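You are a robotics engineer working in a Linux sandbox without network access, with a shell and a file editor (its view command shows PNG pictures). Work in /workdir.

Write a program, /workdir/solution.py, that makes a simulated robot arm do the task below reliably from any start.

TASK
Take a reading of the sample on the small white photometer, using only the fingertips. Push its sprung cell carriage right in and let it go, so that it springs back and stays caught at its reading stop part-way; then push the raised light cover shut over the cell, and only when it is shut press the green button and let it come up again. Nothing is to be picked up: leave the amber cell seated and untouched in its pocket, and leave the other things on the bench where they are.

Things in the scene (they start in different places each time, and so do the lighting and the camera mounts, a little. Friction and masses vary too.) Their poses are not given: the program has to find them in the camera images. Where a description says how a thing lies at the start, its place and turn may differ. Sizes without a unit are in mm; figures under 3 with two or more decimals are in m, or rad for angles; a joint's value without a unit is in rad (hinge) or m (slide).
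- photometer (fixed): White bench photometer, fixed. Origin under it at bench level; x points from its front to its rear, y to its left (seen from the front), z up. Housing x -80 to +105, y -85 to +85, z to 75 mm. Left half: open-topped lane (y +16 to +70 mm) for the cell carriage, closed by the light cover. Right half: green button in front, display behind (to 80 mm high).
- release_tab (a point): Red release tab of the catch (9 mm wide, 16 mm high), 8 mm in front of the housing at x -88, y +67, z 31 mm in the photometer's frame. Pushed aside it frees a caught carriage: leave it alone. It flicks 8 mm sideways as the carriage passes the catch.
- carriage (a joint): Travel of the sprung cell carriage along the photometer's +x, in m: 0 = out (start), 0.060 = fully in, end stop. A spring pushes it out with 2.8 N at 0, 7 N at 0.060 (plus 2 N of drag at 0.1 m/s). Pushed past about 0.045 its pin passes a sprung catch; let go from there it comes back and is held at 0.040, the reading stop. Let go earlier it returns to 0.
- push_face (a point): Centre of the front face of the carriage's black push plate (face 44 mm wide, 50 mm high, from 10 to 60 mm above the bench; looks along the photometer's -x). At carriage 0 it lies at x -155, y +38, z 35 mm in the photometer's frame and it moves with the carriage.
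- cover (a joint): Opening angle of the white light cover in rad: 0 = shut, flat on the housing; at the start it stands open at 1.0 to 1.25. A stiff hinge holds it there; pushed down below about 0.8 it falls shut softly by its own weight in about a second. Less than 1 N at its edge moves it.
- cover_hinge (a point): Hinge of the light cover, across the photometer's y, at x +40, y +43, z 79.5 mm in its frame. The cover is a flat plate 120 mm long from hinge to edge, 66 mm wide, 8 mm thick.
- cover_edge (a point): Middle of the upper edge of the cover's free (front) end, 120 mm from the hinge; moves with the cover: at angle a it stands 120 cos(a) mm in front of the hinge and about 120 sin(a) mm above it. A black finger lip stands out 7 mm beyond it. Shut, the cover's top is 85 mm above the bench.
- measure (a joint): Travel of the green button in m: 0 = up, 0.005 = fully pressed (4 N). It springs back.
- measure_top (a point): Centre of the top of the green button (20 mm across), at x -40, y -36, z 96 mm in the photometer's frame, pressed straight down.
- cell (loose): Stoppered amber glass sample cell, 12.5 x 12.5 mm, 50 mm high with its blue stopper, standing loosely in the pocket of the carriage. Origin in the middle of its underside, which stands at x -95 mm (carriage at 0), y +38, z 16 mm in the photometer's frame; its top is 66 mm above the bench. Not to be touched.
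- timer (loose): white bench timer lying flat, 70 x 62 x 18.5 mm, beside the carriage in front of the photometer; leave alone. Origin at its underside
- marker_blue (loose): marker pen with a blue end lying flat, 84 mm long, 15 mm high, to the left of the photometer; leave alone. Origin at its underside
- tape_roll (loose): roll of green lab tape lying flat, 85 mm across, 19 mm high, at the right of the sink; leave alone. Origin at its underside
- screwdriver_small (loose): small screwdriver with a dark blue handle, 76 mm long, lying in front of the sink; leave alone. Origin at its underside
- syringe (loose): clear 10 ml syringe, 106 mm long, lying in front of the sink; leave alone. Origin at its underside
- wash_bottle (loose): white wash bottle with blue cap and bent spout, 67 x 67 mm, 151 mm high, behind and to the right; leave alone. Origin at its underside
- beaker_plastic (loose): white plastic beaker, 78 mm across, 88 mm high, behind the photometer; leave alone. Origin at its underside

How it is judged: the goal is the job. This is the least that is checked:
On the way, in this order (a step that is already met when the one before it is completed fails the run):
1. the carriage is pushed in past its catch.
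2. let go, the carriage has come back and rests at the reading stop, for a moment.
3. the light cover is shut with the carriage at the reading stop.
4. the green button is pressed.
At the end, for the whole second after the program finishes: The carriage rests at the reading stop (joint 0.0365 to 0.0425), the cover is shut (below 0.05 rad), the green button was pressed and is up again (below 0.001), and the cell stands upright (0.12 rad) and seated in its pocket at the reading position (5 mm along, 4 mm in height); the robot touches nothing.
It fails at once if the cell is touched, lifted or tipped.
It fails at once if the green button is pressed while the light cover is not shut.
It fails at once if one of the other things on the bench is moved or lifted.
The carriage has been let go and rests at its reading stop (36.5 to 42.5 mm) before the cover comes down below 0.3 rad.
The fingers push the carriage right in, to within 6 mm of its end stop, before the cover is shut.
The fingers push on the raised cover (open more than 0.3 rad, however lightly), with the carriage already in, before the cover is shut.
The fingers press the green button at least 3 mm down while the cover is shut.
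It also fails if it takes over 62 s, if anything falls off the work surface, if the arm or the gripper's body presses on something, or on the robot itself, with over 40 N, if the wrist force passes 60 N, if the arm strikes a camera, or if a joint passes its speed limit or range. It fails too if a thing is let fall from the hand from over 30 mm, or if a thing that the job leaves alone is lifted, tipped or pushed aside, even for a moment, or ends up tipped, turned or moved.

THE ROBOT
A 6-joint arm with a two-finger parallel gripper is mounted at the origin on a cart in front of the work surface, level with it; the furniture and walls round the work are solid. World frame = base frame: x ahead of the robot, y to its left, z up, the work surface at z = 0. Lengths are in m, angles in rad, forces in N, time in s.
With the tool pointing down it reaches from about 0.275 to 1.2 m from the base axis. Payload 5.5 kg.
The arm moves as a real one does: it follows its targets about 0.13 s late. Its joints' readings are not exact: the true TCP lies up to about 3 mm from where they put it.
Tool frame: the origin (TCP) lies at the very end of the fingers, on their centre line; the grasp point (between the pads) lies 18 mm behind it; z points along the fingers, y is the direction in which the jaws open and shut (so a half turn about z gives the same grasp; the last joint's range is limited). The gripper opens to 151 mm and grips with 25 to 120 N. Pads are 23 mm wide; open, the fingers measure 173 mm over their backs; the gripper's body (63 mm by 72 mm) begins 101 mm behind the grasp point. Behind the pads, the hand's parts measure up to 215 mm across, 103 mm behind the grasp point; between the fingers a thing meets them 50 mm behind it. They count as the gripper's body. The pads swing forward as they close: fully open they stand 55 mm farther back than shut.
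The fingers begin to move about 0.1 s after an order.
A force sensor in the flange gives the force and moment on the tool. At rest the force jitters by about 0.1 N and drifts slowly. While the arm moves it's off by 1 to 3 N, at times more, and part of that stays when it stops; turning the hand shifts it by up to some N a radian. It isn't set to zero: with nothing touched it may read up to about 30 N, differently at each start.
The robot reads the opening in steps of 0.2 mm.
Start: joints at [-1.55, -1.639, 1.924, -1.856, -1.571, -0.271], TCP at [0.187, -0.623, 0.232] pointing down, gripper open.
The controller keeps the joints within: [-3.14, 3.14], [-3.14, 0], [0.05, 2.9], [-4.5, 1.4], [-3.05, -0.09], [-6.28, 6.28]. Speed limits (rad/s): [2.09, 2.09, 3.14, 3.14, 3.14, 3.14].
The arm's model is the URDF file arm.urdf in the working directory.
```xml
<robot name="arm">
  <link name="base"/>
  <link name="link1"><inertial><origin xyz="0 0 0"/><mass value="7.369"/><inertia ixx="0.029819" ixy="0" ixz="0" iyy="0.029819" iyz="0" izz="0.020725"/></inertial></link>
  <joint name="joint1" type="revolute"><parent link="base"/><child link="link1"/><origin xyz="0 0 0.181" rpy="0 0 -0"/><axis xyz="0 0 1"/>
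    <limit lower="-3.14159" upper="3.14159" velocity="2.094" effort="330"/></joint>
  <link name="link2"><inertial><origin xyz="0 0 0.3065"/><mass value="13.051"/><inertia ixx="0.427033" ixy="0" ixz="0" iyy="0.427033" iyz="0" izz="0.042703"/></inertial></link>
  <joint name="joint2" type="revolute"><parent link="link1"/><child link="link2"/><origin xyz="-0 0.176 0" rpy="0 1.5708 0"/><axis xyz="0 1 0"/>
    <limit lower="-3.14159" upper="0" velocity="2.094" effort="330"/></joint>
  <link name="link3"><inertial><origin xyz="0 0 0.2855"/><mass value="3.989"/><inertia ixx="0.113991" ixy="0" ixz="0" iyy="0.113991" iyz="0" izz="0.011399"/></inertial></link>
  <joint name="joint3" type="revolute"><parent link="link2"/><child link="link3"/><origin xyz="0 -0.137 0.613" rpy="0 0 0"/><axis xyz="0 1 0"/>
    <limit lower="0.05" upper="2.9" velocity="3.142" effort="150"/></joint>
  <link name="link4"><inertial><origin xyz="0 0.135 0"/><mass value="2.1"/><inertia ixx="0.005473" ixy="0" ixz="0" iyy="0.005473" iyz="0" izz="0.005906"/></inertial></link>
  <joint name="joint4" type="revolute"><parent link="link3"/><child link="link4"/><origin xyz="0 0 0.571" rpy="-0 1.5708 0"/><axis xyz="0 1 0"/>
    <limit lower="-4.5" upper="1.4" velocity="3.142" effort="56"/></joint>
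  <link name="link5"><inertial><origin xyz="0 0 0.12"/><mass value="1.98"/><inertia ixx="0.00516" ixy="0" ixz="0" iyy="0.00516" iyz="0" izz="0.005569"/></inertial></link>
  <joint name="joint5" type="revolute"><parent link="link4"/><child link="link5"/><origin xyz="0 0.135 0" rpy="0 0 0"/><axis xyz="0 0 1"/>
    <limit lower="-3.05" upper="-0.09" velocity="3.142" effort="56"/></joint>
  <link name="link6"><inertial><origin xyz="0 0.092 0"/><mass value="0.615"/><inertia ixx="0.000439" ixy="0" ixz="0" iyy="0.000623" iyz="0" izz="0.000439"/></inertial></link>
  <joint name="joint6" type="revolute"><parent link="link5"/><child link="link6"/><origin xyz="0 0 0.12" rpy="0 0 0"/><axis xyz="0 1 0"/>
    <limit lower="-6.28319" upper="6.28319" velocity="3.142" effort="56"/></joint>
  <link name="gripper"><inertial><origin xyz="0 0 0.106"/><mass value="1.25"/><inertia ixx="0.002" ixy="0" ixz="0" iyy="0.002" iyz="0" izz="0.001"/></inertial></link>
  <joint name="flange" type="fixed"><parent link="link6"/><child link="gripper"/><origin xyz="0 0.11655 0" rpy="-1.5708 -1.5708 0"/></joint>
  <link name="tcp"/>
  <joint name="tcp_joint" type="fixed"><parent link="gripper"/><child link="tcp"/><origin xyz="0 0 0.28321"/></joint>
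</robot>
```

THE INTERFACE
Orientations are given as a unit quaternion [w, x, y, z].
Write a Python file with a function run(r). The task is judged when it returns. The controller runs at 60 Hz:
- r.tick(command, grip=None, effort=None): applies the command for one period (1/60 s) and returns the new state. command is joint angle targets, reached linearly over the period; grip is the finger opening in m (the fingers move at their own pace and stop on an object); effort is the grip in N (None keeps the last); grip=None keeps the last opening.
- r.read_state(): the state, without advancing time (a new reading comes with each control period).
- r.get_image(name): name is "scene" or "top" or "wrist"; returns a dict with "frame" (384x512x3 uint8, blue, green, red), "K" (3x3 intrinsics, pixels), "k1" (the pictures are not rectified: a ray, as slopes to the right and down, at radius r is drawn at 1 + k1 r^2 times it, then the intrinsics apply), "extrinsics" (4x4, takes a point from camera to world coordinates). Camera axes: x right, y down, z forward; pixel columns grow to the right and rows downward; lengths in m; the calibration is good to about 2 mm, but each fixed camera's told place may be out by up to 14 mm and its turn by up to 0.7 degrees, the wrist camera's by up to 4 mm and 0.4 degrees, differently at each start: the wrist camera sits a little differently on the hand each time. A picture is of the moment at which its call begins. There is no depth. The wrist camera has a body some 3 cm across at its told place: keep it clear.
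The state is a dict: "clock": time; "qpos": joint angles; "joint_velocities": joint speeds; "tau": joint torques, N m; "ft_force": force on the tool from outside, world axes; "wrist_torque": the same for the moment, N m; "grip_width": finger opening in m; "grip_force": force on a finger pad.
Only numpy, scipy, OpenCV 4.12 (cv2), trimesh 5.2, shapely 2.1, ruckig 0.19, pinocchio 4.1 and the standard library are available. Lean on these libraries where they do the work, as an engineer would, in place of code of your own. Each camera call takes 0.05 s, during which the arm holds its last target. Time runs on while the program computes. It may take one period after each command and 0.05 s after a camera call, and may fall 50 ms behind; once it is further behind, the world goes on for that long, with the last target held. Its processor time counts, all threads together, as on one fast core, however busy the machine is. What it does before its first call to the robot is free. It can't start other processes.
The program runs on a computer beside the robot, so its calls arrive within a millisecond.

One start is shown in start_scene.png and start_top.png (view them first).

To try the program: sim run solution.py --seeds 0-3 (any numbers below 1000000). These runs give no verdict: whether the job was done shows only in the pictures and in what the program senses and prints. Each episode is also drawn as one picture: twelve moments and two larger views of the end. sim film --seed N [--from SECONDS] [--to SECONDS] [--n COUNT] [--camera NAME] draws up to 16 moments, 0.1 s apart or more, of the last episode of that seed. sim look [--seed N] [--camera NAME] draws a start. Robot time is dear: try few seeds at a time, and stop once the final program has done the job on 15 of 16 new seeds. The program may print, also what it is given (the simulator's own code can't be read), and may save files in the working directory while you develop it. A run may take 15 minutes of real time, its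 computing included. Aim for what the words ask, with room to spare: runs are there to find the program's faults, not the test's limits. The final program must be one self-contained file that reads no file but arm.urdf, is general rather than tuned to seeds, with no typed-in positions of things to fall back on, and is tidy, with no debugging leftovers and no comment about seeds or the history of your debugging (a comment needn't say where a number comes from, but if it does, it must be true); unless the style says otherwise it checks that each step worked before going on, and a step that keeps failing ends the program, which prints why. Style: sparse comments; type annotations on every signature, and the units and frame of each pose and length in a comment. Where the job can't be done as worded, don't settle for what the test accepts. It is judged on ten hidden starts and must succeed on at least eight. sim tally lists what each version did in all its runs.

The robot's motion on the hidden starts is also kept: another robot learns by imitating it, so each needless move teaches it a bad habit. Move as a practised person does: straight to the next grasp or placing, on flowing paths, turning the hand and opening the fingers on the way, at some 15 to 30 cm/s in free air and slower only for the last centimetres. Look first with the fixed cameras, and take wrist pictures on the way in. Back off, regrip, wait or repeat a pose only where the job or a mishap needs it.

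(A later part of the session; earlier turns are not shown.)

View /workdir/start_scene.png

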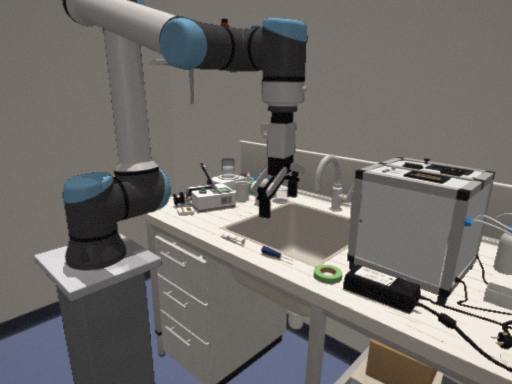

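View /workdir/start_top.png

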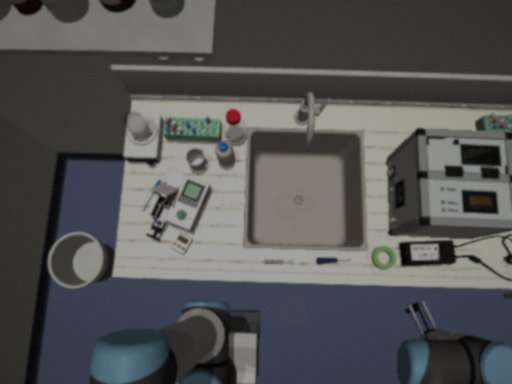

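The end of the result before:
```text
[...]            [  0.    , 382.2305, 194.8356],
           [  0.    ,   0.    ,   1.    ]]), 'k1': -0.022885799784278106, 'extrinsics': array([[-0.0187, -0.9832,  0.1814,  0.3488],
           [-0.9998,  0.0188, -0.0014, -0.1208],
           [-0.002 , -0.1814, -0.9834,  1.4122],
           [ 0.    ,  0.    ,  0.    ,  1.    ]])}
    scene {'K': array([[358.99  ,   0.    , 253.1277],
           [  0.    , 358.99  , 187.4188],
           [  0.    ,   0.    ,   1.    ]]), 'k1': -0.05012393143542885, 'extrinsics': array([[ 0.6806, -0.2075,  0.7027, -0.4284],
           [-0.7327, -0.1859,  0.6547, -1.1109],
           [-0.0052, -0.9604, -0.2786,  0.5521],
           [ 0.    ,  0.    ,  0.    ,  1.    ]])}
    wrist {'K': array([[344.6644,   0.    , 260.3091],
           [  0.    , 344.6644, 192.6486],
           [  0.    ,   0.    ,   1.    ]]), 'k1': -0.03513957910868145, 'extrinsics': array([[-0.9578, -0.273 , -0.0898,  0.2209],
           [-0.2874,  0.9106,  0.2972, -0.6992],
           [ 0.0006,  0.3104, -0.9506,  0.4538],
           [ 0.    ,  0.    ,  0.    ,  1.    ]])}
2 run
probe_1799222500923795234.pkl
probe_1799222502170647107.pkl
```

```bash
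cd /workdir; for s in $(seq 2 21); do sim look --seed $s --camera top; done >/dev/null; python3 -c "
import cv2,numpy as np
ims=[cv2.resize(cv2.imread(f'pics/look_{i}.png')[100:310,80:290],None,fx=1.6,fy=1.6,interpolation=cv2.INTER_CUBIC) for i in range(5,25)]
cv2.imwrite('/tmp/a.png',np.vstack([np.hstack(ims[i:i+5]) for i in range(0,20,5)]))
cv2.imwrite('/tmp/b.png',np.vstack([np.hstack([cv2.imread(f'pics/look_{i}.png') for i in j]) for j in ((1,2),(3,4))]))
"
```

View /tmp/a.png

View /tmp/b.png

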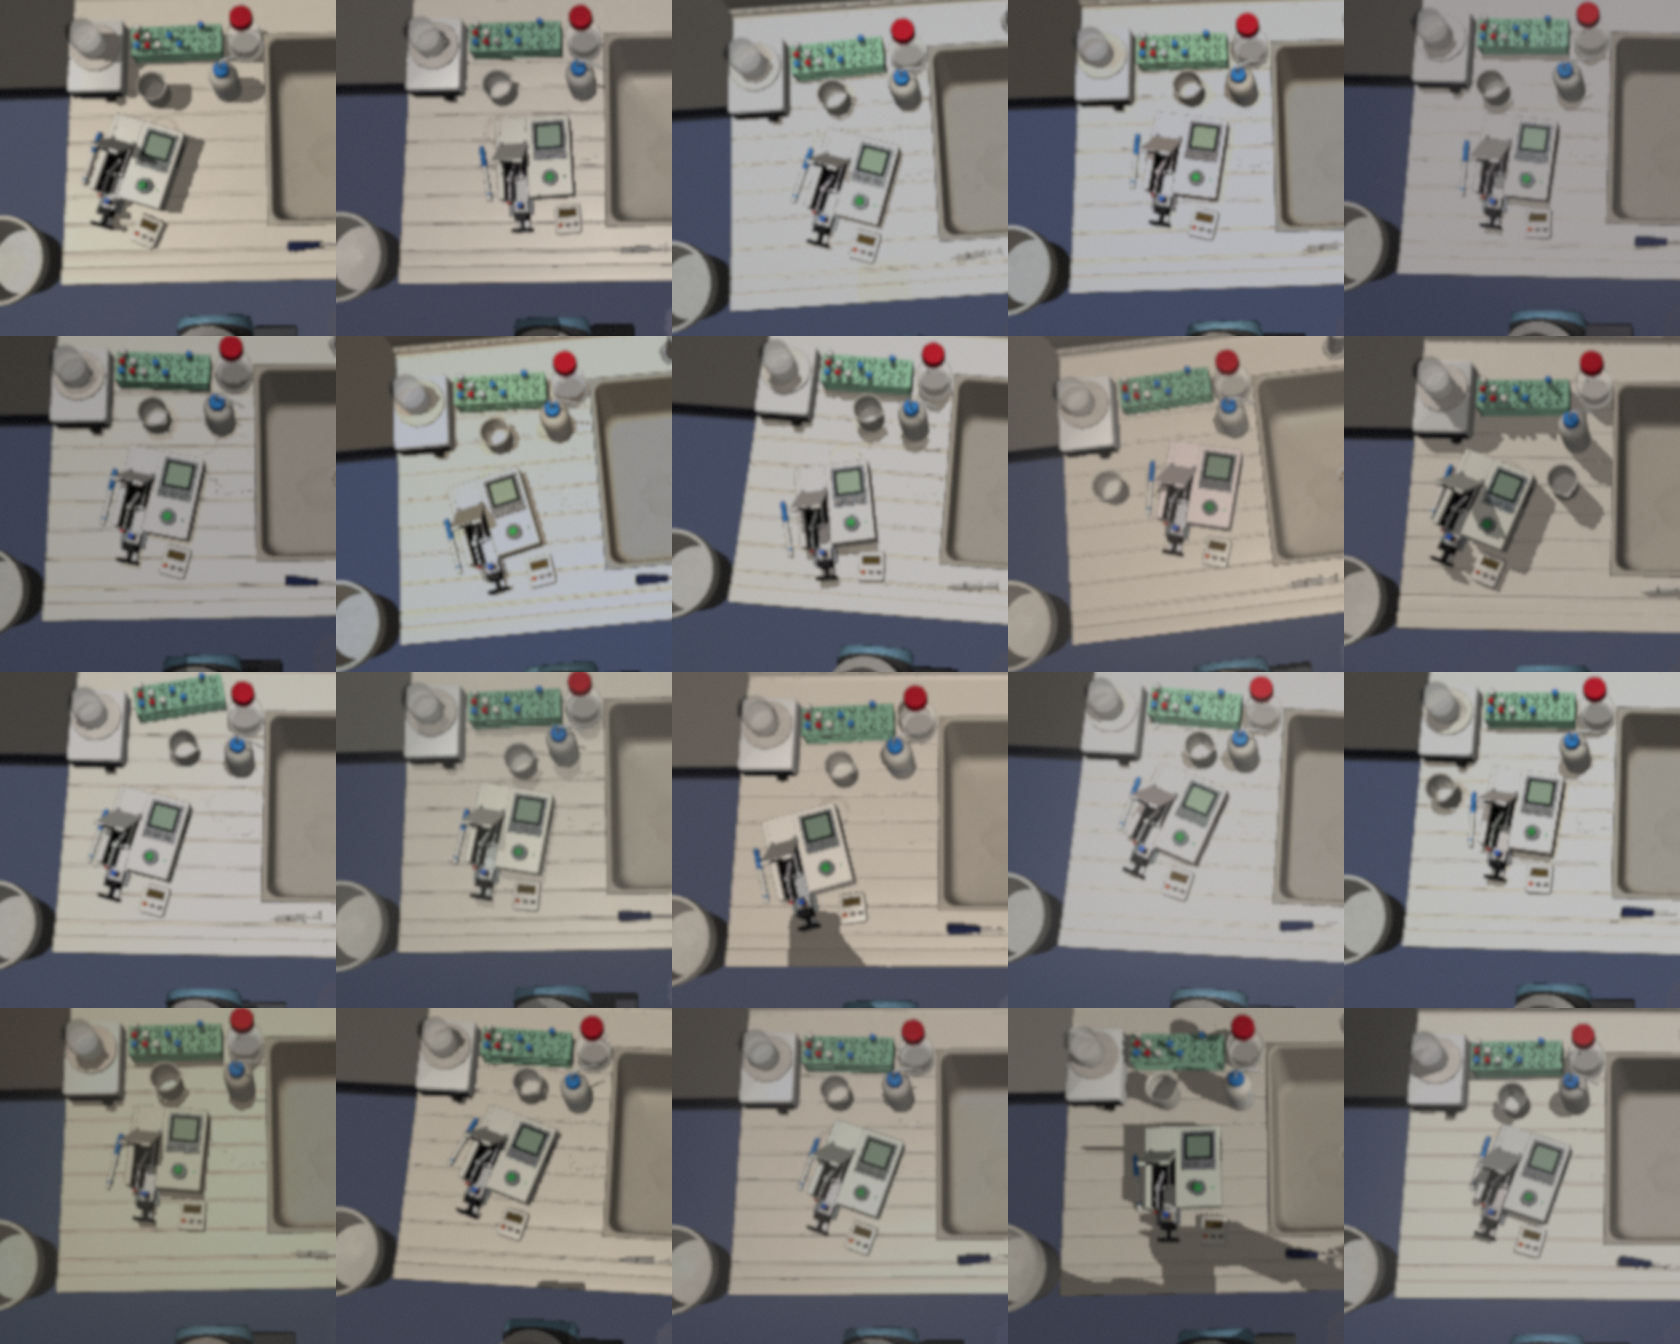

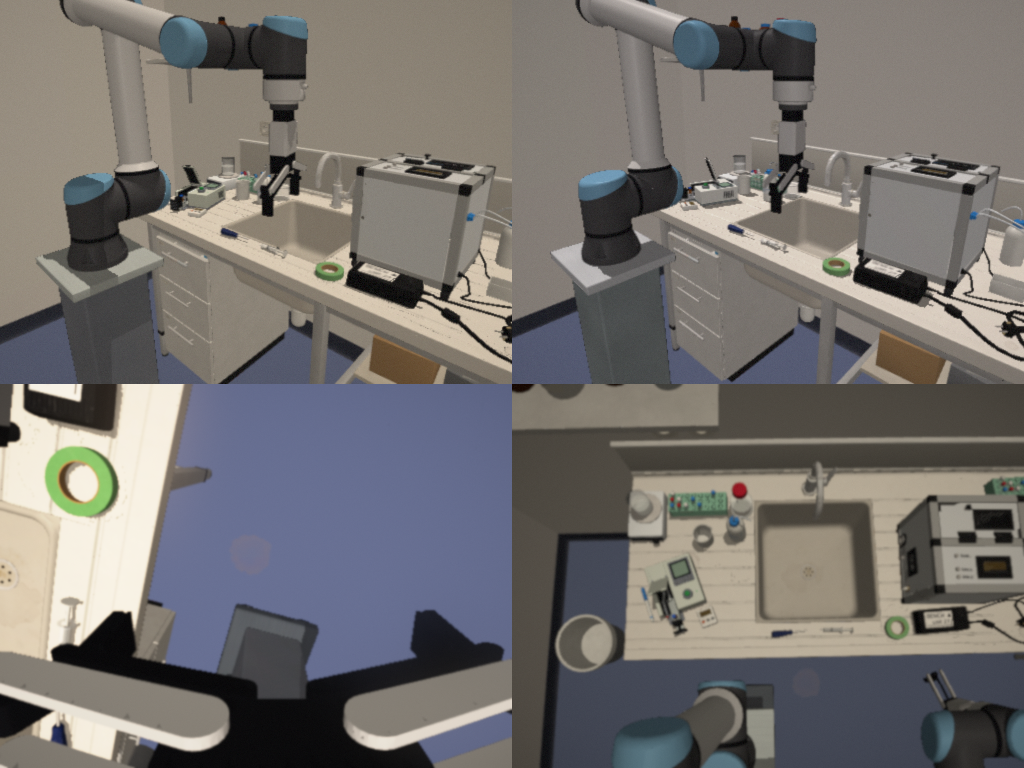

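```bash
cd /workdir; cat > dev/common.py <<'E'
import numpy as np, cv2, pinocchio as pin
from scipy.spatial.transform import Rotation as Rot
M=pin.buildModelFromUrdf('arm.urdf'); D=M.createData(); F=M.getFrameId('tcp')
def fk(q):
    pin.framesForwardKinematics(M,D,np.array(q,float)); return D.oMf[F].homogeneous.copy()
def ik(T,q):
    q=np.array(q,float)
    for _ in range(30):
        pin.framesForwardKinematics(M,D,q); e=pin.log6(D.oMf[F].actInv(pin.SE3(T))).vector
        if np.linalg.norm(e)<1e-7: break
        q+=np.linalg.solve(pin.computeFrameJacobian(M,D,q,F),e)
    return q
def proj(im,P):
    E=im['extrinsics']; c=(np.asarray(P)-E[:3,3])@E[:3,:3]; s=c[...,:2]/c[...,2:]
    s=s*(1+im['k1']*(s**2).sum(-1,keepdims=True)); return s*np.diag(im['K'])[:2]+im['K'][:2,2]
def back(im,uv,z):
    s=cv2.undistortPoints(np.array(uv,float).reshape(-1,1,2),im['K'],np.array([im['k1'],0,0,0]))[0,0]
    E=im['extrinsics']; d=E[:3,:3]@[*s,1]; return E[:3,3]+d*(z-E[2,3])/d[2]
E
python3 -c "
import sys;sys.path.insert(0,'dev')
from common import *
import pickle,glob
np.set_printoptions(precision=4,suppress=True)
for f in sorted(glob.glob('data/probe*')):
  d=pickle.load(open(f,'rb'));T=fk(d['s']['qpos']);print(T);print(np.linalg.inv(T)@d['wrist']['extrinsics'])
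d=pickle.load(open(sorted(glob.glob('data/probe*'))[0],'rb'))
print(np.abs(d['top']['frame'].astype(int)-cv2.imread('start_top.png')).mean())
print(back(d['top'],(120+365/6,150+385/6),.096),back(d['top'],(120+225/6,150+433/6),.066))
"
```

```text
[[ 0.2877 -0.9577 -0.      0.187 ]
 [-0.9577 -0.2877  0.     -0.6225]
 [-0.      0.     -1.      0.232 ]
 [ 0.      0.      0.      1.    ]]
[[-0.0003 -0.9506 -0.3104  0.0831]
 [ 1.     -0.0005  0.0005 -0.0104]
 [-0.0006 -0.3104  0.9506 -0.2218]
 [ 0.      0.      0.      1.    ]]
[[ 0.2877 -0.9577 -0.      0.187 ]
 [-0.9577 -0.2877  0.     -0.6225]
 [-0.      0.     -1.      0.232 ]
 [ 0.      0.      0.      1.    ]]
[[-0.0003 -0.9506 -0.3104  0.0831]
 [ 1.     -0.0005  0.0005 -0.0104]
 [-0.0006 -0.3104  0.9506 -0.2218]
 [ 0.      0.      0.      1.    ]]
28.808473375108505
[0.528  0.1309 0.096 ] [0.5051 0.2191 0.066 ]
```

```bash
cd /workdir; python3 -c "
import sys;sys.path.insert(0,'dev')
from common import *
import pickle,glob
o=[]
for f in sorted(glob.glob('data/probe*')):
  d=pickle.load(open(f,'rb'))
  X,Y=np.meshgrid(np.arange(.9,.3,-.001),np.arange(.5,-.1,-.001),indexing='ij')
  uv=proj(d['top'],np.stack([X,Y,X*0+.08],-1)).astype('f4')
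  o.append(cv2.remap(d['top']['frame'],uv[...,0],uv[...,1],cv2.INTER_CUBIC))
cv2.imwrite('/tmp/a.png',np.hstack(o))
"
```

View /tmp/a.png

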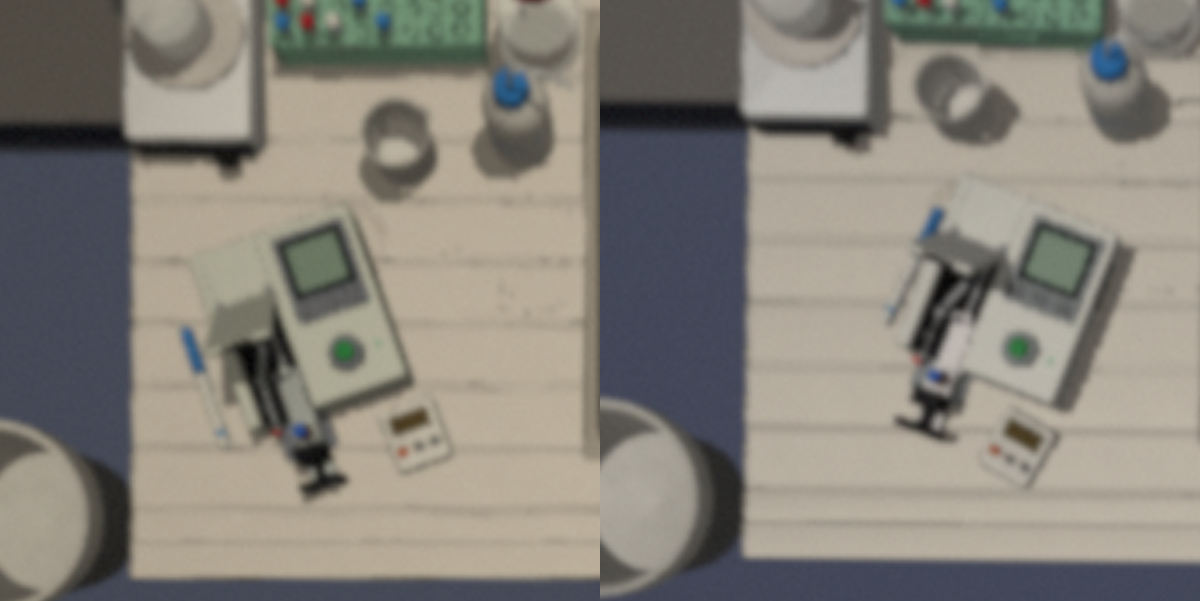

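```bash
cd /workdir; (cat dev/common.py; cat <<'E'
import pickle
def run(r):
    q=r.read_state()['qpos']; T=fk(q); out=[]
    P=np.eye(4); P[:3,:3]=Rot.from_euler('z',18,degrees=True).as_matrix(); P[:3,3]=np.array([.548,.155,0])-P[:3,:3]@[-.04,-.036,0]
    def pose(x,y,z,t):
        A=np.eye(4); A[:3,:3]=Rot.from_euler('y',-t,degrees=True).as_matrix()@np.diag([1,-1,-1]); A[:3,3]=x,y,z; return P@A
    for (w,dur) in [((-.19,-.12,.24,15),3),((-.19,.0,.16,15),.8),((-.19,.038,.10,15),.6),((-.12,.04,.23,5),1),((0,.04,.24,0),.9),((-.04,-.036,.22,0),.8),((-.04,-.036,.13,0),.8)]:
        G=pose(*w); rv=Rot.from_matrix(G[:3,:3]@T[:3,:3].T).as_rotvec(); n=int(dur*60)
        for i in range(1,n+1):
            u=i/n; s=u**3*(10-15*u+6*u*u); A=np.eye(4); A[:3,:3]=Rot.from_rotvec(rv*s).as_matrix()@T[:3,:3]; A[:3,3]=T[:3,3]+(G[:3,3]-T[:3,3])*s
            q=ik(A,q); st=r.tick(q,grip=0.0,effort=25)
        T=G
        for i in range(15): st=r.tick(q)
        out.append(dict(s=st,wrist=r.get_image('wrist'),scene=r.get_image('scene'),top=r.get_image('top')))
        print(np.round(q,2),st['grip_width'],st['ft_force'])
    pickle.dump(out,open('data/survey.pkl','wb'))
E
) > dev/survey.py; sim run dev/survey.py --seeds 1; python3 -c "
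import pickle,cv2,numpy as np
o=pickle.load(open('data/survey.pkl','rb'))
ims=[d['wrist']['frame'] for d in o]+[cv2.resize(o[i]['scene']['frame'][90:234,100:292],(512,384),interpolation=cv2.INTER_CUBIC) for i in (2,6)]
cv2.imwrite('/tmp/a.png',np.vstack([np.hstack(ims[i:i+3]) for i in (0,3,6)]))"
```

View /tmp/a.png

```text
seed 1: ran (12.0 s)
  peaks (forces smoothed over 0.04 s; joint_speed as a share of its limit): {'wrist_N': 2.1, 'joint_speed': 0.4}
  printed:
    [-0.56 -2.29  2.35 -1.8  -1.37 -0.86] 0.0 [ 0.70524617  0.52029794 -0.96689675]
    [-0.22 -2.31  2.51 -2.   -1.44 -0.52] 0.0 [-0.0811539   0.18787707 -1.33482843]
    [-0.1  -2.24  2.61 -2.18 -1.47 -0.4 ] 0.0 [ 0.34228573  0.01027676 -0.54454062]
    [ 0.04 -2.    2.21 -1.87 -1.55 -0.27] 0.0 [ 0.89500415  0.83172822 -1.71509127]
    [ 0.11 -1.71  1.97 -1.83 -1.57 -0.2 ] 0.0 [ 1.13370181  0.77942034 -1.23896089]
    [-0.03 -1.78  2.06 -1.86 -1.57 -0.35] 0.0 [ 1.17232947  1.40727686 -1.64166896]
    [-0.03 -1.71  2.18 -2.04 -1.57 -0.35] -0.0 [ 1.70579606  1.14017535 -1.19399242]
seed 1 drawn, picture: /workdir/pics/film_3_1.png
1 run
```

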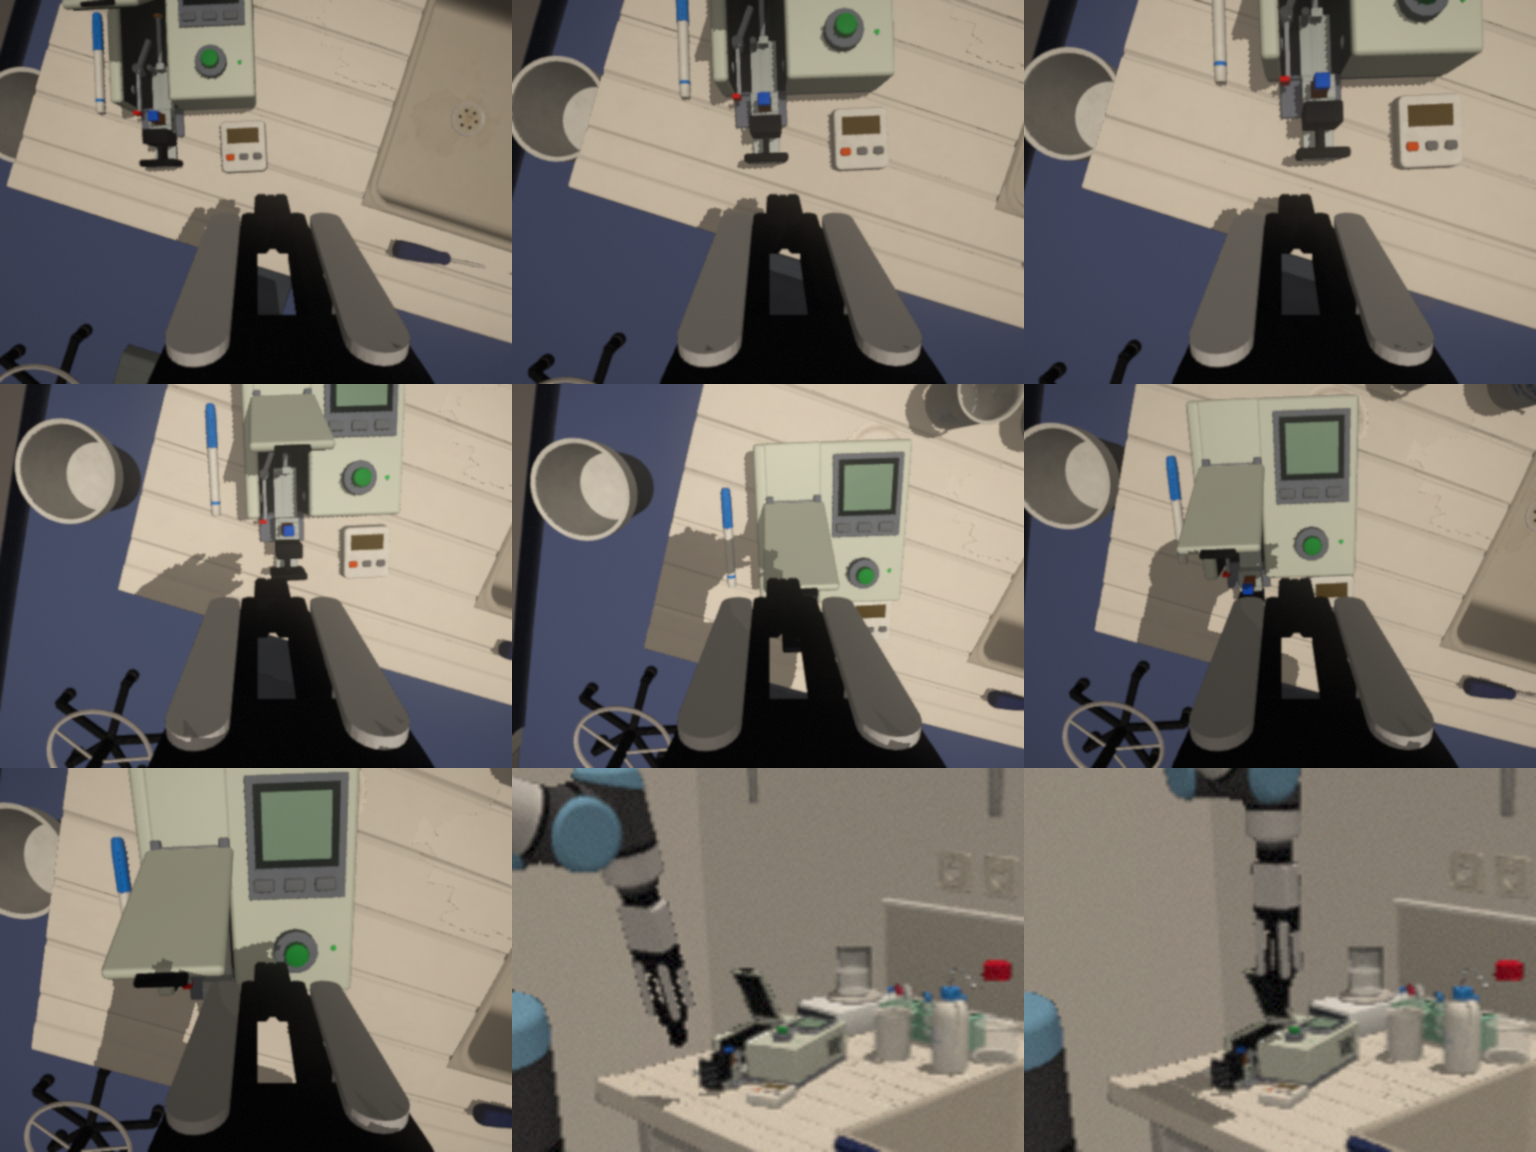

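```bash
cd /workdir; cat > dev/meas.py <<'E'
import sys;sys.path.insert(0,'dev')
from common import *
import pickle
np.set_printoptions(precision=4,suppress=True)
o=pickle.load(open('data/survey.pkl','rb'))
def blob(im,ch,guess):
    f=im['frame'].astype(float)+8; c=f[...,ch]/np.delete(f,ch,2).max(2)
    n,l,st,ce=cv2.connectedComponentsWithStats((c>1.5).astype('u1'))
    u=proj(im,guess); d=np.linalg.norm(ce-u,axis=1)+1e3*(st[:,4]<30); d[0]=1e9; i=d.argmin()
    return (ce[i],st[i,4],im['frame'][int(ce[i,1]),int(ce[i,0])]) if d[i]<40 else None
B=[];S=[]
for d in o:
    b=blob(d['wrist'],1,[.548,.155,.096]); s=blob(d['wrist'],0,[.468,.2,.066])
    if b: B.append(back(d['wrist'],b[0],.093)); print('B',B[-1],b[1:])
    if s: S.append(back(d['wrist'],s[0],.063)); print('S',S[-1],s[1:])
b=B[2];s=S[3]; v=s-b; yaw=np.arctan2(v[1],v[0])-np.arctan2(.074,-.055); print(np.degrees(yaw),np.linalg.norm(v[:2]),np.hypot(.074,.055))
R=Rot.from_euler('z',yaw).as_matrix(); t=b-R@[-.04,-.036,0]; t[2]=0; print(t)
ims=[]
for i,z in ((4,.08),(6,.08),(3,.06)):
    X,Y=np.meshgrid(np.arange(.12,-.18,-.0004),np.arange(.1,-.1,-.0004),indexing='ij')
    im=o[i]['wrist']; uv=proj(im,np.stack([X,Y,X*0+z],-1)@R.T+t).astype('f4')
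    a=cv2.remap(im['frame'],uv[...,0],uv[...,1],cv2.INTER_CUBIC)
    a[::50,::3]=(0,0,255);a[::3,::50]=(0,0,255);ims.append(a)
cv2.imwrite('/tmp/a.png',np.hstack(ims))
E
python3 dev/meas.py
```

View /tmp/a.png

```text
B [0.554  0.1384 0.093 ] (np.int32(234), array([ 49, 116,  40], dtype=uint8))
S [0.4766 0.1886 0.063 ] (np.int32(108), array([149,  66,  25], dtype=uint8))
B [0.5564 0.1393 0.093 ] (np.int32(368), array([ 53, 119,  46], dtype=uint8))
S [0.4787 0.19   0.063 ] (np.int32(143), array([157,  77,  41], dtype=uint8))
S [0.4797 0.1906 0.063 ] (np.int32(241), array([160,  79,  39], dtype=uint8))
B [0.5572 0.1391 0.093 ] (np.int32(266), array([ 65, 142,  58], dtype=uint8))
S [0.48  0.19  0.063] (np.int32(99), array([178,  92,  53], dtype=uint8))
B [0.5574 0.1385 0.093 ] (np.int32(214), array([ 59, 139,  50], dtype=uint8))
B [0.5567 0.1385 0.093 ] (np.int32(260), array([ 51, 123,  44], dtype=uint8))
S [0.4778 0.1884 0.063 ] (np.int32(123), array([129,  54,  16], dtype=uint8))
B [0.5569 0.139  0.093 ] (np.int32(456), array([ 45, 119,  33], dtype=uint8))
19.97921255318112 0.09246131911727709 0.09220086767487604
[0.5825 0.1866 0.    ]
```

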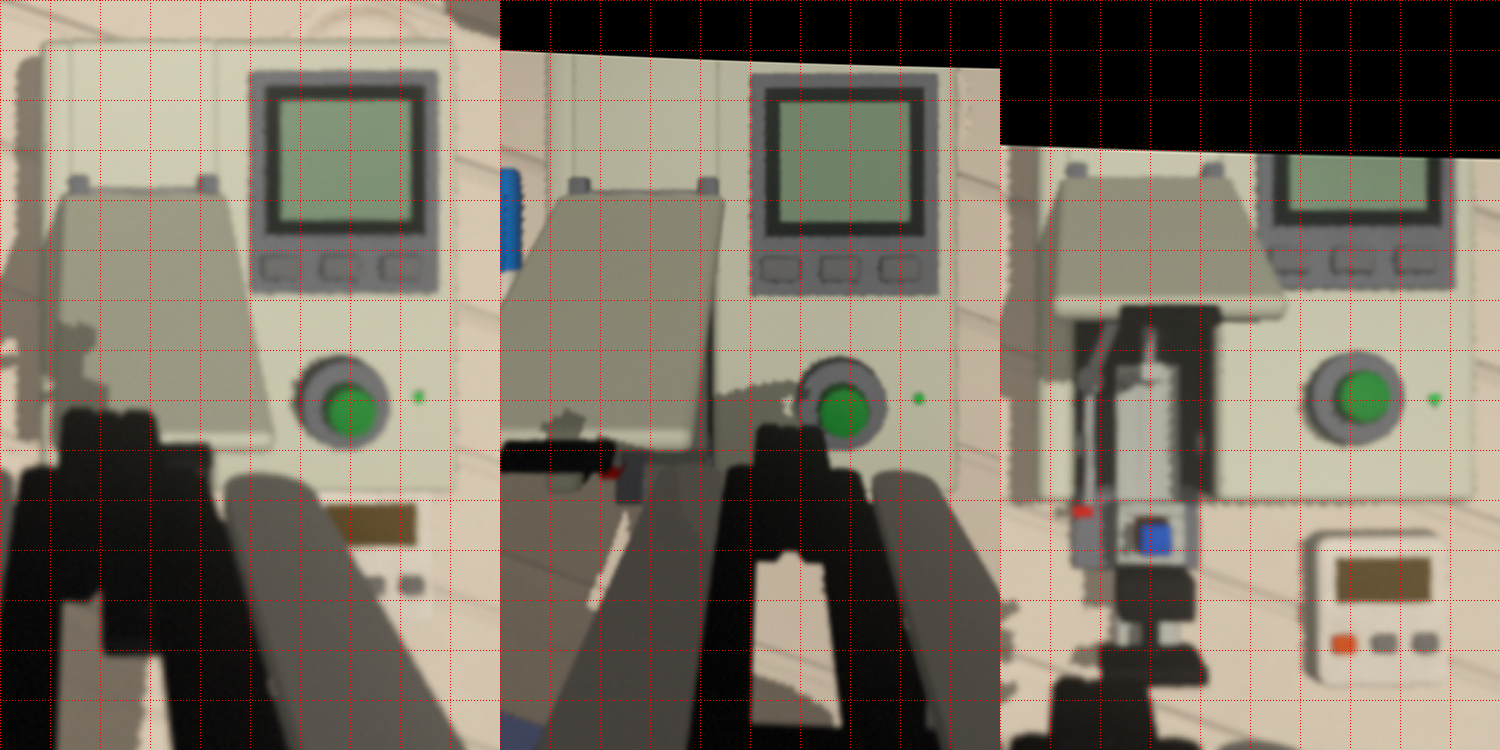

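```bash
cd /workdir; cat > solution.py <<'E'
"""Take a photometer reading with the closed fingertips: carriage, cover, button.

Lengths are in m, angles in rad, forces in N, times in s.
A "place" is the photometer's (x, y, yaw) in the world frame.
A "pose" is the TCP's position in the photometer frame, followed by the rotation vector
(photometer axes) that turns the hand away from pointing down with its camera to the rear.
"""
from typing import Any, Iterator, NamedTuple, Sequence

import cv2
import numpy as np
import pinocchio as pin
from scipy import ndimage, optimize, signal
from scipy.spatial.transform import Rotation

Image = dict[str, Any]
Leg = tuple[np.ndarray, float]  # pose to go to, speed on the way there (m/s)

DT = 1 / 60
ATTEMPTS = 3
DOWN = np.diag([1.0, -1.0, -1.0])  # tool axes in the photometer frame

# Photometer frame, m.
BUTTON_TOP = np.array([-0.040, -0.036, 0.096])
BUTTON_TRAVEL = 0.005
PUSH_FACE = np.array([-0.155, 0.038, 0.035])
STROKE = 0.060
READING_STOP = 0.040
HINGE = np.array([0.040, 0.043, 0.0795])
PANEL_HEIGHT = 0.080

TIP_HALF_WIDTH = 0.0115  # m, along the tool's x
PUSH_TILT = 0.26  # rad; leads with the fingertips and lets the wrist camera see ahead
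FREE_SPEED = 0.28  # m/s
CREEP_SPEED = 0.012  # m/s
ROUNDING_TIME = 0.55  # s over which a change of velocity is spread
END_STOP_FORCE = 12.0  # N; the carriage's spring gives 7 at most
BUTTON_FORCE = 7.5  # N; the button's spring gives 4 at most
BUMP_FORCE = 35.0  # N


class Landmark(NamedTuple):
    centre: np.ndarray  # middle of what shows from above; photometer frame, m
    channel: int  # its dominant colour channel
    area: float  # m^2


BUTTON = Landmark(np.array([-0.040, -0.036, 0.093]), 1, 3.4e-4)
STOPPER = Landmark(np.array([-0.095, 0.038, 0.063]), 0, 1.6e-4)


class StepFailed(Exception):
    """A step of the job could not be done or confirmed."""


def rot_z(angle: float) -> np.ndarray:
    c, s = np.cos(angle), np.sin(angle)
    return np.array([[c, -s, 0.0], [s, c, 0.0], [0.0, 0.0, 1.0]])


def to_world(place: np.ndarray, points: np.ndarray) -> np.ndarray:
    """Photometer frame to world frame, m."""
    return points @ rot_z(place[2]).T + [place[0], place[1], 0.0]


def to_local(place: np.ndarray, points: np.ndarray) -> np.ndarray:
    """World frame to photometer frame, m."""
    return (points - [place[0], place[1], 0.0]) @ rot_z(place[2])


def place_from(local: np.ndarray, world: np.ndarray, yaw: float) -> np.ndarray:
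    """The place with this yaw that puts a photometer-frame point on a world point (m)."""
    return np.append((world - rot_z(yaw) @ local)[:2], yaw)


def project(image: Image, points: np.ndarray) -> np.ndarray:
    """World points (m) to pixels."""
    camera, k = image["extrinsics"], image["K"]
    rays = (points - camera[:3, 3]) @ camera[:3, :3]
    slopes = rays[..., :2] / rays[..., 2:]
    slopes = slopes * (1 + image["k1"] * (slopes**2).sum(-1, keepdims=True))
    return slopes * np.diag(k)[:2] + k[:2, 2]


def back_project(image: Image, pixel: Sequence[float], height: float) -> np.ndarray:
    """The world point (m) at this height above the bench that a pixel shows."""
    camera = image["extrinsics"]
    distortion = np.array([image["k1"], 0.0, 0.0, 0.0])
    slopes = cv2.undistortPoints(np.array([[pixel]], float), image["K"], distortion)[0, 0]
    ray = camera[:3, :3] @ np.append(slopes, 1.0)
    return camera[:3, 3] + ray * (height - camera[2, 3]) / ray[2]


def sample(layer: np.ndarray, pixels: np.ndarray) -> np.ndarray:
    """Values of a picture layer at a 2-D array of pixels."""
    return cv2.remap(layer, pixels.astype(np.float32), None, cv2.INTER_LINEAR,
                     borderMode=cv2.BORDER_REPLICATE)


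def correlation(values: np.ndarray, model: np.ndarray) -> np.ndarray:
    """Normalised correlation of each row of values with the model."""
    values = values - values.mean(-1, keepdims=True)
    model = model - model.mean()
    return values @ model / (np.linalg.norm(values, axis=-1) * np.linalg.norm(model) + 1e-9)


def shade_and_green(frame: np.ndarray) -> tuple[np.ndarray, np.ndarray]:
    """Log brightness and log greenness of a BGR picture."""
    blue, green, red = cv2.split(np.log(frame.astype(np.float32) + 12))
    return (blue + green + red) / 3, green - (blue + red) / 2


def panel_model() -> tuple[np.ndarray, np.ndarray, np.ndarray]:
    """Points on the housing's right half (photometer frame, m), their shade and greenness."""
    x, y = np.meshgrid(np.arange(-0.074, 0.101, 0.002), np.arange(-0.081, 0.008, 0.002))
    colour = np.full(x.shape + (3,), 190.0, np.float32)
    for x_mid, x_half, y_half, bgr in ((0.0465, 0.0445, 0.0375, (110, 110, 110)),
                                       (0.0555, 0.0295, 0.032, (42, 42, 42)),
                                       (0.0555, 0.024, 0.026, (120, 145, 120))):
        colour[(abs(x - x_mid) < x_half) & (abs(y + 0.038) < y_half)] = bgr
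    radius = np.hypot(x - BUTTON_TOP[0], y - BUTTON_TOP[1])
    colour[radius < 0.018] = (110, 110, 110)
    colour[radius < 0.010] = (55, 135, 45)
    z = np.interp(radius, [0.010, 0.024], [BUTTON.centre[2], PANEL_HEIGHT])
    shade, green = shade_and_green(cv2.GaussianBlur(colour, (0, 0), 1.5))
    points = np.stack([x, y, z], -1)
    return points[::2, ::2].reshape(-1, 3), shade[::2, ::2].ravel(), green[::2, ::2].ravel()


PANEL_POINTS, PANEL_SHADE, PANEL_GREEN = panel_model()


def find_photometer(image: Image) -> np.ndarray | None:
    """The place, from the top camera: the panel is matched round each small green spot."""
    shade, green = shade_and_green(image["frame"])

    def match(places: Sequence[np.ndarray]) -> np.ndarray:
        pixels = project(image, np.array([to_world(p, PANEL_POINTS) for p in places]))
        return (correlation(sample(shade, pixels), PANEL_SHADE)
                + correlation(sample(green, pixels), PANEL_GREEN)) / 2

    spots = cv2.GaussianBlur(green, (0, 0), 1.8) - cv2.GaussianBlur(green, (0, 0), 4.0)
    rows, cols = np.nonzero(spots == ndimage.maximum_filter(spots, 9))
    best, best_score = None, -1.0
    for i in np.argsort(-spots[rows, cols])[:20]:
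        spot = back_project(image, (cols[i], rows[i]), BUTTON.centre[2])
        places = [place_from(BUTTON.centre, spot, yaw) for yaw in np.arange(-np.pi, np.pi, 0.13)]
        scores = match(places)
        if scores.max() > best_score:
            best, best_score = places[scores.argmax()], scores.max()
    simplex = best + np.vstack([np.zeros(3), np.diag([0.003, 0.003, 0.05])])
    fit = optimize.minimize(lambda place: -match([place])[0], best, method="Nelder-Mead",
                            options={"initial_simplex": simplex, "xatol": 1e-3, "fatol": 1e-3})
    return fit.x if -fit.fun > 0.6 else None


def find_landmark(image: Image, mark: Landmark, near: np.ndarray, reach: float) -> np.ndarray | None:
    """World position (m) of the landmark, if all of it shows within reach (m) of near (world)."""
    channels = list(cv2.split(image["frame"].astype(np.float32) + 8))
    mask = channels.pop(mark.channel) > 1.45 * np.maximum(*channels)
    _, _, stats, centres = cv2.connectedComponentsWithStats(mask.astype(np.uint8))
    pixel_size = np.linalg.norm(near - image["extrinsics"][:3, 3]) / image["K"][0, 0]
    best = None
    for (left, top, width, height, count), centre in zip(stats[1:], centres[1:]):
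        whole = min(left, top, mask.shape[1] - left - width, mask.shape[0] - top - height) > 0
        compact = max(width, height) < 1.8 * min(width, height)
        if whole and compact and 0.45 < count * pixel_size**2 / mark.area < 2.0:
            point = back_project(image, centre, mark.centre[2])
            distance = np.linalg.norm(point - near)
            if distance < reach:
                best, reach = point, distance
    return best


def refine_place(image: Image, place: np.ndarray) -> np.ndarray | None:
    """A better place, from a wrist picture of the photometer with its carriage out."""
    stopper = find_landmark(image, STOPPER, to_world(place, STOPPER.centre), 0.045)
    if stopper is None:
        return None
    place = place_from(STOPPER.centre, stopper, place[2])
    button = find_landmark(image, BUTTON, to_world(place, BUTTON.centre), 0.010)
    if button is None:
        return place
    seen, known = button - stopper, BUTTON.centre - STOPPER.centre
    turn = np.angle(complex(*seen[:2]) / complex(*(rot_z(place[2]) @ known)[:2]))
    return place_from(STOPPER.centre, stopper, place[2] + turn)


def cover_point(angle: float, along: float, above: float) -> np.ndarray:
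    """Photometer-frame point (m) along the cover from its hinge and above its middle plane."""
    c, s = np.cos(angle), np.sin(angle)
    return HINGE + [above * s - along * c, 0.0, above * c + along * s]


def pose_at(x: float, y: float, z: float, tilt: float = 0.0) -> np.ndarray:
    """A pose whose fingers point down, tilted towards the photometer's rear."""
    return np.array([x, y, z, 0.0, -tilt, 0.0])


def plan(start: np.ndarray, legs: Sequence[Leg]) -> tuple[np.ndarray, np.ndarray]:
    """One pose per period along the rounded polyline, and how many legs are done at each."""
    poses = np.array([start] + [pose for pose, _ in legs])
    steps = np.diff(poses, axis=0)
    durations = np.maximum(np.linalg.norm(steps[:, :3], axis=1) / [speed for _, speed in legs],
                           np.linalg.norm(steps[:, 3:], axis=1) / 1.2)
    knots = np.append(0.0, np.cumsum(durations + 1e-6))
    window = signal.windows.hann(round(ROUNDING_TIME / DT))
    times = np.arange(-ROUNDING_TIME / 2, knots[-1] + ROUNDING_TIME / 2, DT)
    track = np.column_stack([np.interp(times, knots, column) for column in poses.T])
    track = ndimage.convolve1d(track, window / window.sum(), axis=0, mode="nearest")
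    return track, np.interp(times, knots, np.arange(len(knots)))


class Arm:
    """Moves the closed hand in the photometer frame, easing in each correction of its place."""

    def __init__(self, robot: Any, model: pin.Model, place: np.ndarray) -> None:
        self.robot, self.model, self.data = robot, model, model.createData()
        self.tcp = model.getFrameId("tcp")
        self.state = robot.read_state()
        self.joints = np.array(self.state["qpos"], float)
        self.place = place
        self.eased = np.array([place, place])
        self.pose = self.measured_pose()
        self.rest_force = self.force()

    def measured_pose(self) -> np.ndarray:
        pin.framesForwardKinematics(self.model, self.data, np.array(self.state["qpos"], float))
        tcp, place = self.data.oMf[self.tcp], self.eased[1]
        turn = Rotation.from_matrix(rot_z(-place[2]) @ tcp.rotation @ DOWN).as_rotvec()
        return np.append(to_local(place, tcp.translation), turn)

    def force(self) -> np.ndarray:
        """Force on the hand, not zeroed; photometer axes, N."""
        return np.asarray(self.state["ft_force"]) @ rot_z(self.place[2])

    def solve(self, target: pin.SE3) -> np.ndarray:
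        """Joint angles next to the present ones that put the TCP at target (world frame, m)."""
        joints = self.joints.copy()
        for _ in range(3):
            jacobian = pin.computeFrameJacobian(self.model, self.data, joints, self.tcp)
            tcp = pin.updateFramePlacement(self.model, self.data, self.tcp)
            joints += np.linalg.solve(jacobian, pin.log6(tcp.actInv(target)).vector)
        if (np.any(joints < self.model.lowerPositionLimit)
                or np.any(joints > self.model.upperPositionLimit)
                or np.any(abs(joints - self.joints) > 0.9 * DT * self.model.velocityLimit)):
            raise StepFailed("the path leaves the arm's reach")
        return joints

    def step(self, pose: np.ndarray) -> None:
        self.eased += 0.11 * (np.array([self.place, self.eased[0]]) - self.eased)
        place = self.eased[1]
        rotation = rot_z(place[2]) @ Rotation.from_rotvec(pose[3:]).as_matrix() @ DOWN
        self.joints = self.solve(pin.SE3(rotation, to_world(place, pose[:3])))
        self.pose = pose
        self.state = self.robot.tick(self.joints, grip=0.0, effort=25.0)

    def follow(self, legs: Sequence[Leg]) -> Iterator[float]:
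        """Flow through the legs, yielding after each period how many are done."""
        for pose, progress in zip(*plan(self.pose, legs)):
            self.step(pose)
            yield progress

    def move(self, legs: Sequence[Leg]) -> None:
        for _ in self.follow(legs):
            pass

    def look(self) -> Image:
        return self.robot.get_image("wrist")


def push_pose(travel: float, z: float = PUSH_FACE[2]) -> np.ndarray:
    """The pose in which the fingertips hold the carriage at this travel (m), at height z (m)."""
    x = PUSH_FACE[0] + travel - TIP_HALF_WIDTH * np.cos(PUSH_TILT)
    return pose_at(x, PUSH_FACE[1], z, PUSH_TILT)


def run(r: Any) -> None:
    model = pin.buildModelFromUrdf("arm.urdf")
    place = find_photometer(r.get_image("top"))
    print("top", place)
    arm = Arm(r, model, place)
    legs = [(pose_at(-0.195, -0.07, 0.22, PUSH_TILT), FREE_SPEED),
            (push_pose(-0.030, 0.085), 0.22),
            (push_pose(-0.025), 0.16),
            (push_pose(STROKE - 0.010), 0.08),
            (push_pose(STROKE + 0.010), CREEP_SPEED)]
    shots = [1.0, 1.4]
    zero = None
    for p in arm.follow(legs):
        if shots and p >= shots[0]:
            shots.pop(0)
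            fix = refine_place(arm.look(), arm.place)
            print("wrist", fix)
            arm.place = fix
        if zero is None and p >= 3.0:
            zero = arm.force()
        if zero is not None and (zero - arm.force())[0] > END_STOP_FORCE:
            print("stop", arm.measured_pose()[0] - push_pose(0)[0], arm.state["clock"])
            break
    y = PUSH_FACE[1]
    tip = lambda a: pose_at(*(cover_point(a, 0.098, 0.005) + [TIP_HALF_WIDTH, -0.003, 0]))
    legs = [(push_pose(READING_STOP - 0.018), 0.07),
            (pose_at(-0.135, y, 0.13, 0.15), 0.22),
            (pose_at(-0.065, y, 0.232), 0.25),
            (pose_at(0.040, y, 0.232), 0.25),
            (pose_at(0.042, y, 0.175), 0.18),
            (tip(1.0), 0.11), (tip(0.75), 0.11), (tip(0.5), 0.11),
            (pose_at(*BUTTON_TOP[:2], 0.122), 0.15)]
    shots = [2.3, 2.8]
    for p in arm.follow(legs):
        if shots and p >= shots[0]:
            shots.pop(0)
            im = arm.look()
            for m in (BUTTON, STOPPER):
                pt = find_landmark(im, m, to_world(arm.place, m.centre), 0.06)
                print(None if pt is None else to_local(arm.place, pt))
    for i in range(8):
        arm.look()
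        for _ in range(6):
            arm.step(arm.pose)
    zero = arm.force()
    for p in arm.follow([(pose_at(*BUTTON_TOP[:2], 0.101), 0.08), (pose_at(*BUTTON_TOP[:2], 0.083), CREEP_SPEED)]):
        if (arm.force() - zero)[2] > BUTTON_FORCE:
            print("button", arm.measured_pose(), arm.state["clock"])
            break
    arm.move([(pose_at(*BUTTON_TOP[:2], 0.14), 0.12)])
    arm.look()
E
cat > dev/harness.py <<'E'

import pickle, time
_run = run
class _Log:
    def __init__(s, r): s.r=r; s.t=[]; s.im=[]
    def read_state(s): return s.r.read_state()
    def tick(s,q,**k):
        st=s.r.tick(q,**k); s.t.append((np.array(q),st)); return st
    def get_image(s,n):
        im=s.r.get_image(n); s.im.append((n,s.t[-1][1]['clock'] if s.t else 0,im)); return im
_places=[]
_step=Arm.step
def _s(self,pose):
    _step(self,pose); _places.append((self.eased[1].copy(),self.place.copy()))
Arm.step=_s
def run(r):
    np.set_printoptions(precision=4,suppress=True)
    L=_Log(r); _places.clear()
    try: _run(L)
    finally:
        f='data/run_%d.pkl'%(time.time_ns()//10**6); print(f); pickle.dump(dict(t=L.t,im=L.im,pl=list(_places)),open(f,'wb'))
E
cat > dev/toptest.py <<'E'
import sys;sys.path[:0]=['.','dev']
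import solution as S, pickle,glob,cv2,numpy as np,time
np.set_printoptions(precision=3,suppress=True)
d=pickle.load(open(sorted(glob.glob('data/probe*'))[0],'rb'))['top']
om=S.optimize.minimize
def m(*a,**k):
    f=om(*a,**k); print('score %.2f'%-f.fun,f.nfev,end=' '); return f
S.optimize.minimize=m
out=[]
for f in ['start_top.png']+[f'pics/look_{i}.png' for i in range(4,int(sys.argv[1])+1)]:
    im=dict(d,frame=cv2.imread(f)); t=time.process_time(); p=S.find_photometer(im); print(f,p,round(time.process_time()-t,2))
    X,Y=np.meshgrid(np.arange(.12,-.18,-.0015),np.arange(.11,-.11,-.0015),indexing='ij')
    out.append(S.sample(im['frame'],S.project(im,S.to_world(p,np.stack([X,Y,X*0+.08],-1)))))
while len(out)%11: out.append(out[0]*0)
cv2.imwrite('/tmp/a.png',np.vstack([np.hstack(out[i:i+11]) for i in range(0,len(out),11)]))
E
python3 dev/toptest.py 24
```

View /tmp/a.png

```text
score 0.96 56 start_top.png [ 0.579  0.151 -0.406] 0.21
score 0.98 47 pics/look_4.png [0.573 0.201 0.338] 0.2
score 0.93 48 pics/look_5.png [ 0.573  0.196 -0.305] 0.2
score 0.98 58 pics/look_6.png [0.579 0.058 0.055] 0.2
score 0.98 49 pics/look_7.png [ 0.537  0.099 -0.278] 0.2
score 0.97 51 pics/look_8.png [ 0.585  0.105 -0.156] 0.2
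score 0.97 46 pics/look_9.png [ 0.581  0.118 -0.138] 0.2
score 0.99 61 pics/look_10.png [ 0.582  0.147 -0.21 ] 0.2
score 0.96 56 pics/look_11.png [0.53  0.144 0.288] 0.2
score 0.97 47 pics/look_12.png [0.556 0.135 0.109] 0.2
score 0.96 55 pics/look_13.png [ 0.599  0.075 -0.169] 0.2
score 0.90 46 pics/look_14.png [ 0.569  0.191 -0.407] 0.2
score 0.97 48 pics/look_15.png [ 0.575  0.183 -0.287] 0.19
score 0.98 53 pics/look_16.png [ 0.582  0.115 -0.186] 0.2
score 0.98 43 pics/look_17.png [0.532 0.194 0.249] 0.19
score 0.98 42 pics/look_18.png [ 0.62   0.127 -0.431] 0.19
score 0.97 45 pics/look_19.png [ 0.624  0.106 -0.166] 0.19
score 0.97 47 pics/look_20.png [ 0.619  0.128 -0.105] 0.2
score 0.96 51 pics/look_21.png [ 0.609  0.121 -0.402] 0.2
score 0.97 55 pics/look_22.png [ 0.575  0.093 -0.355] 0.2
score 0.96 55 pics/look_23.png [0.576 0.11  0.016] 0.2
score 0.97 50 pics/look_24.png [ 0.564  0.104 -0.344] 0.2
```

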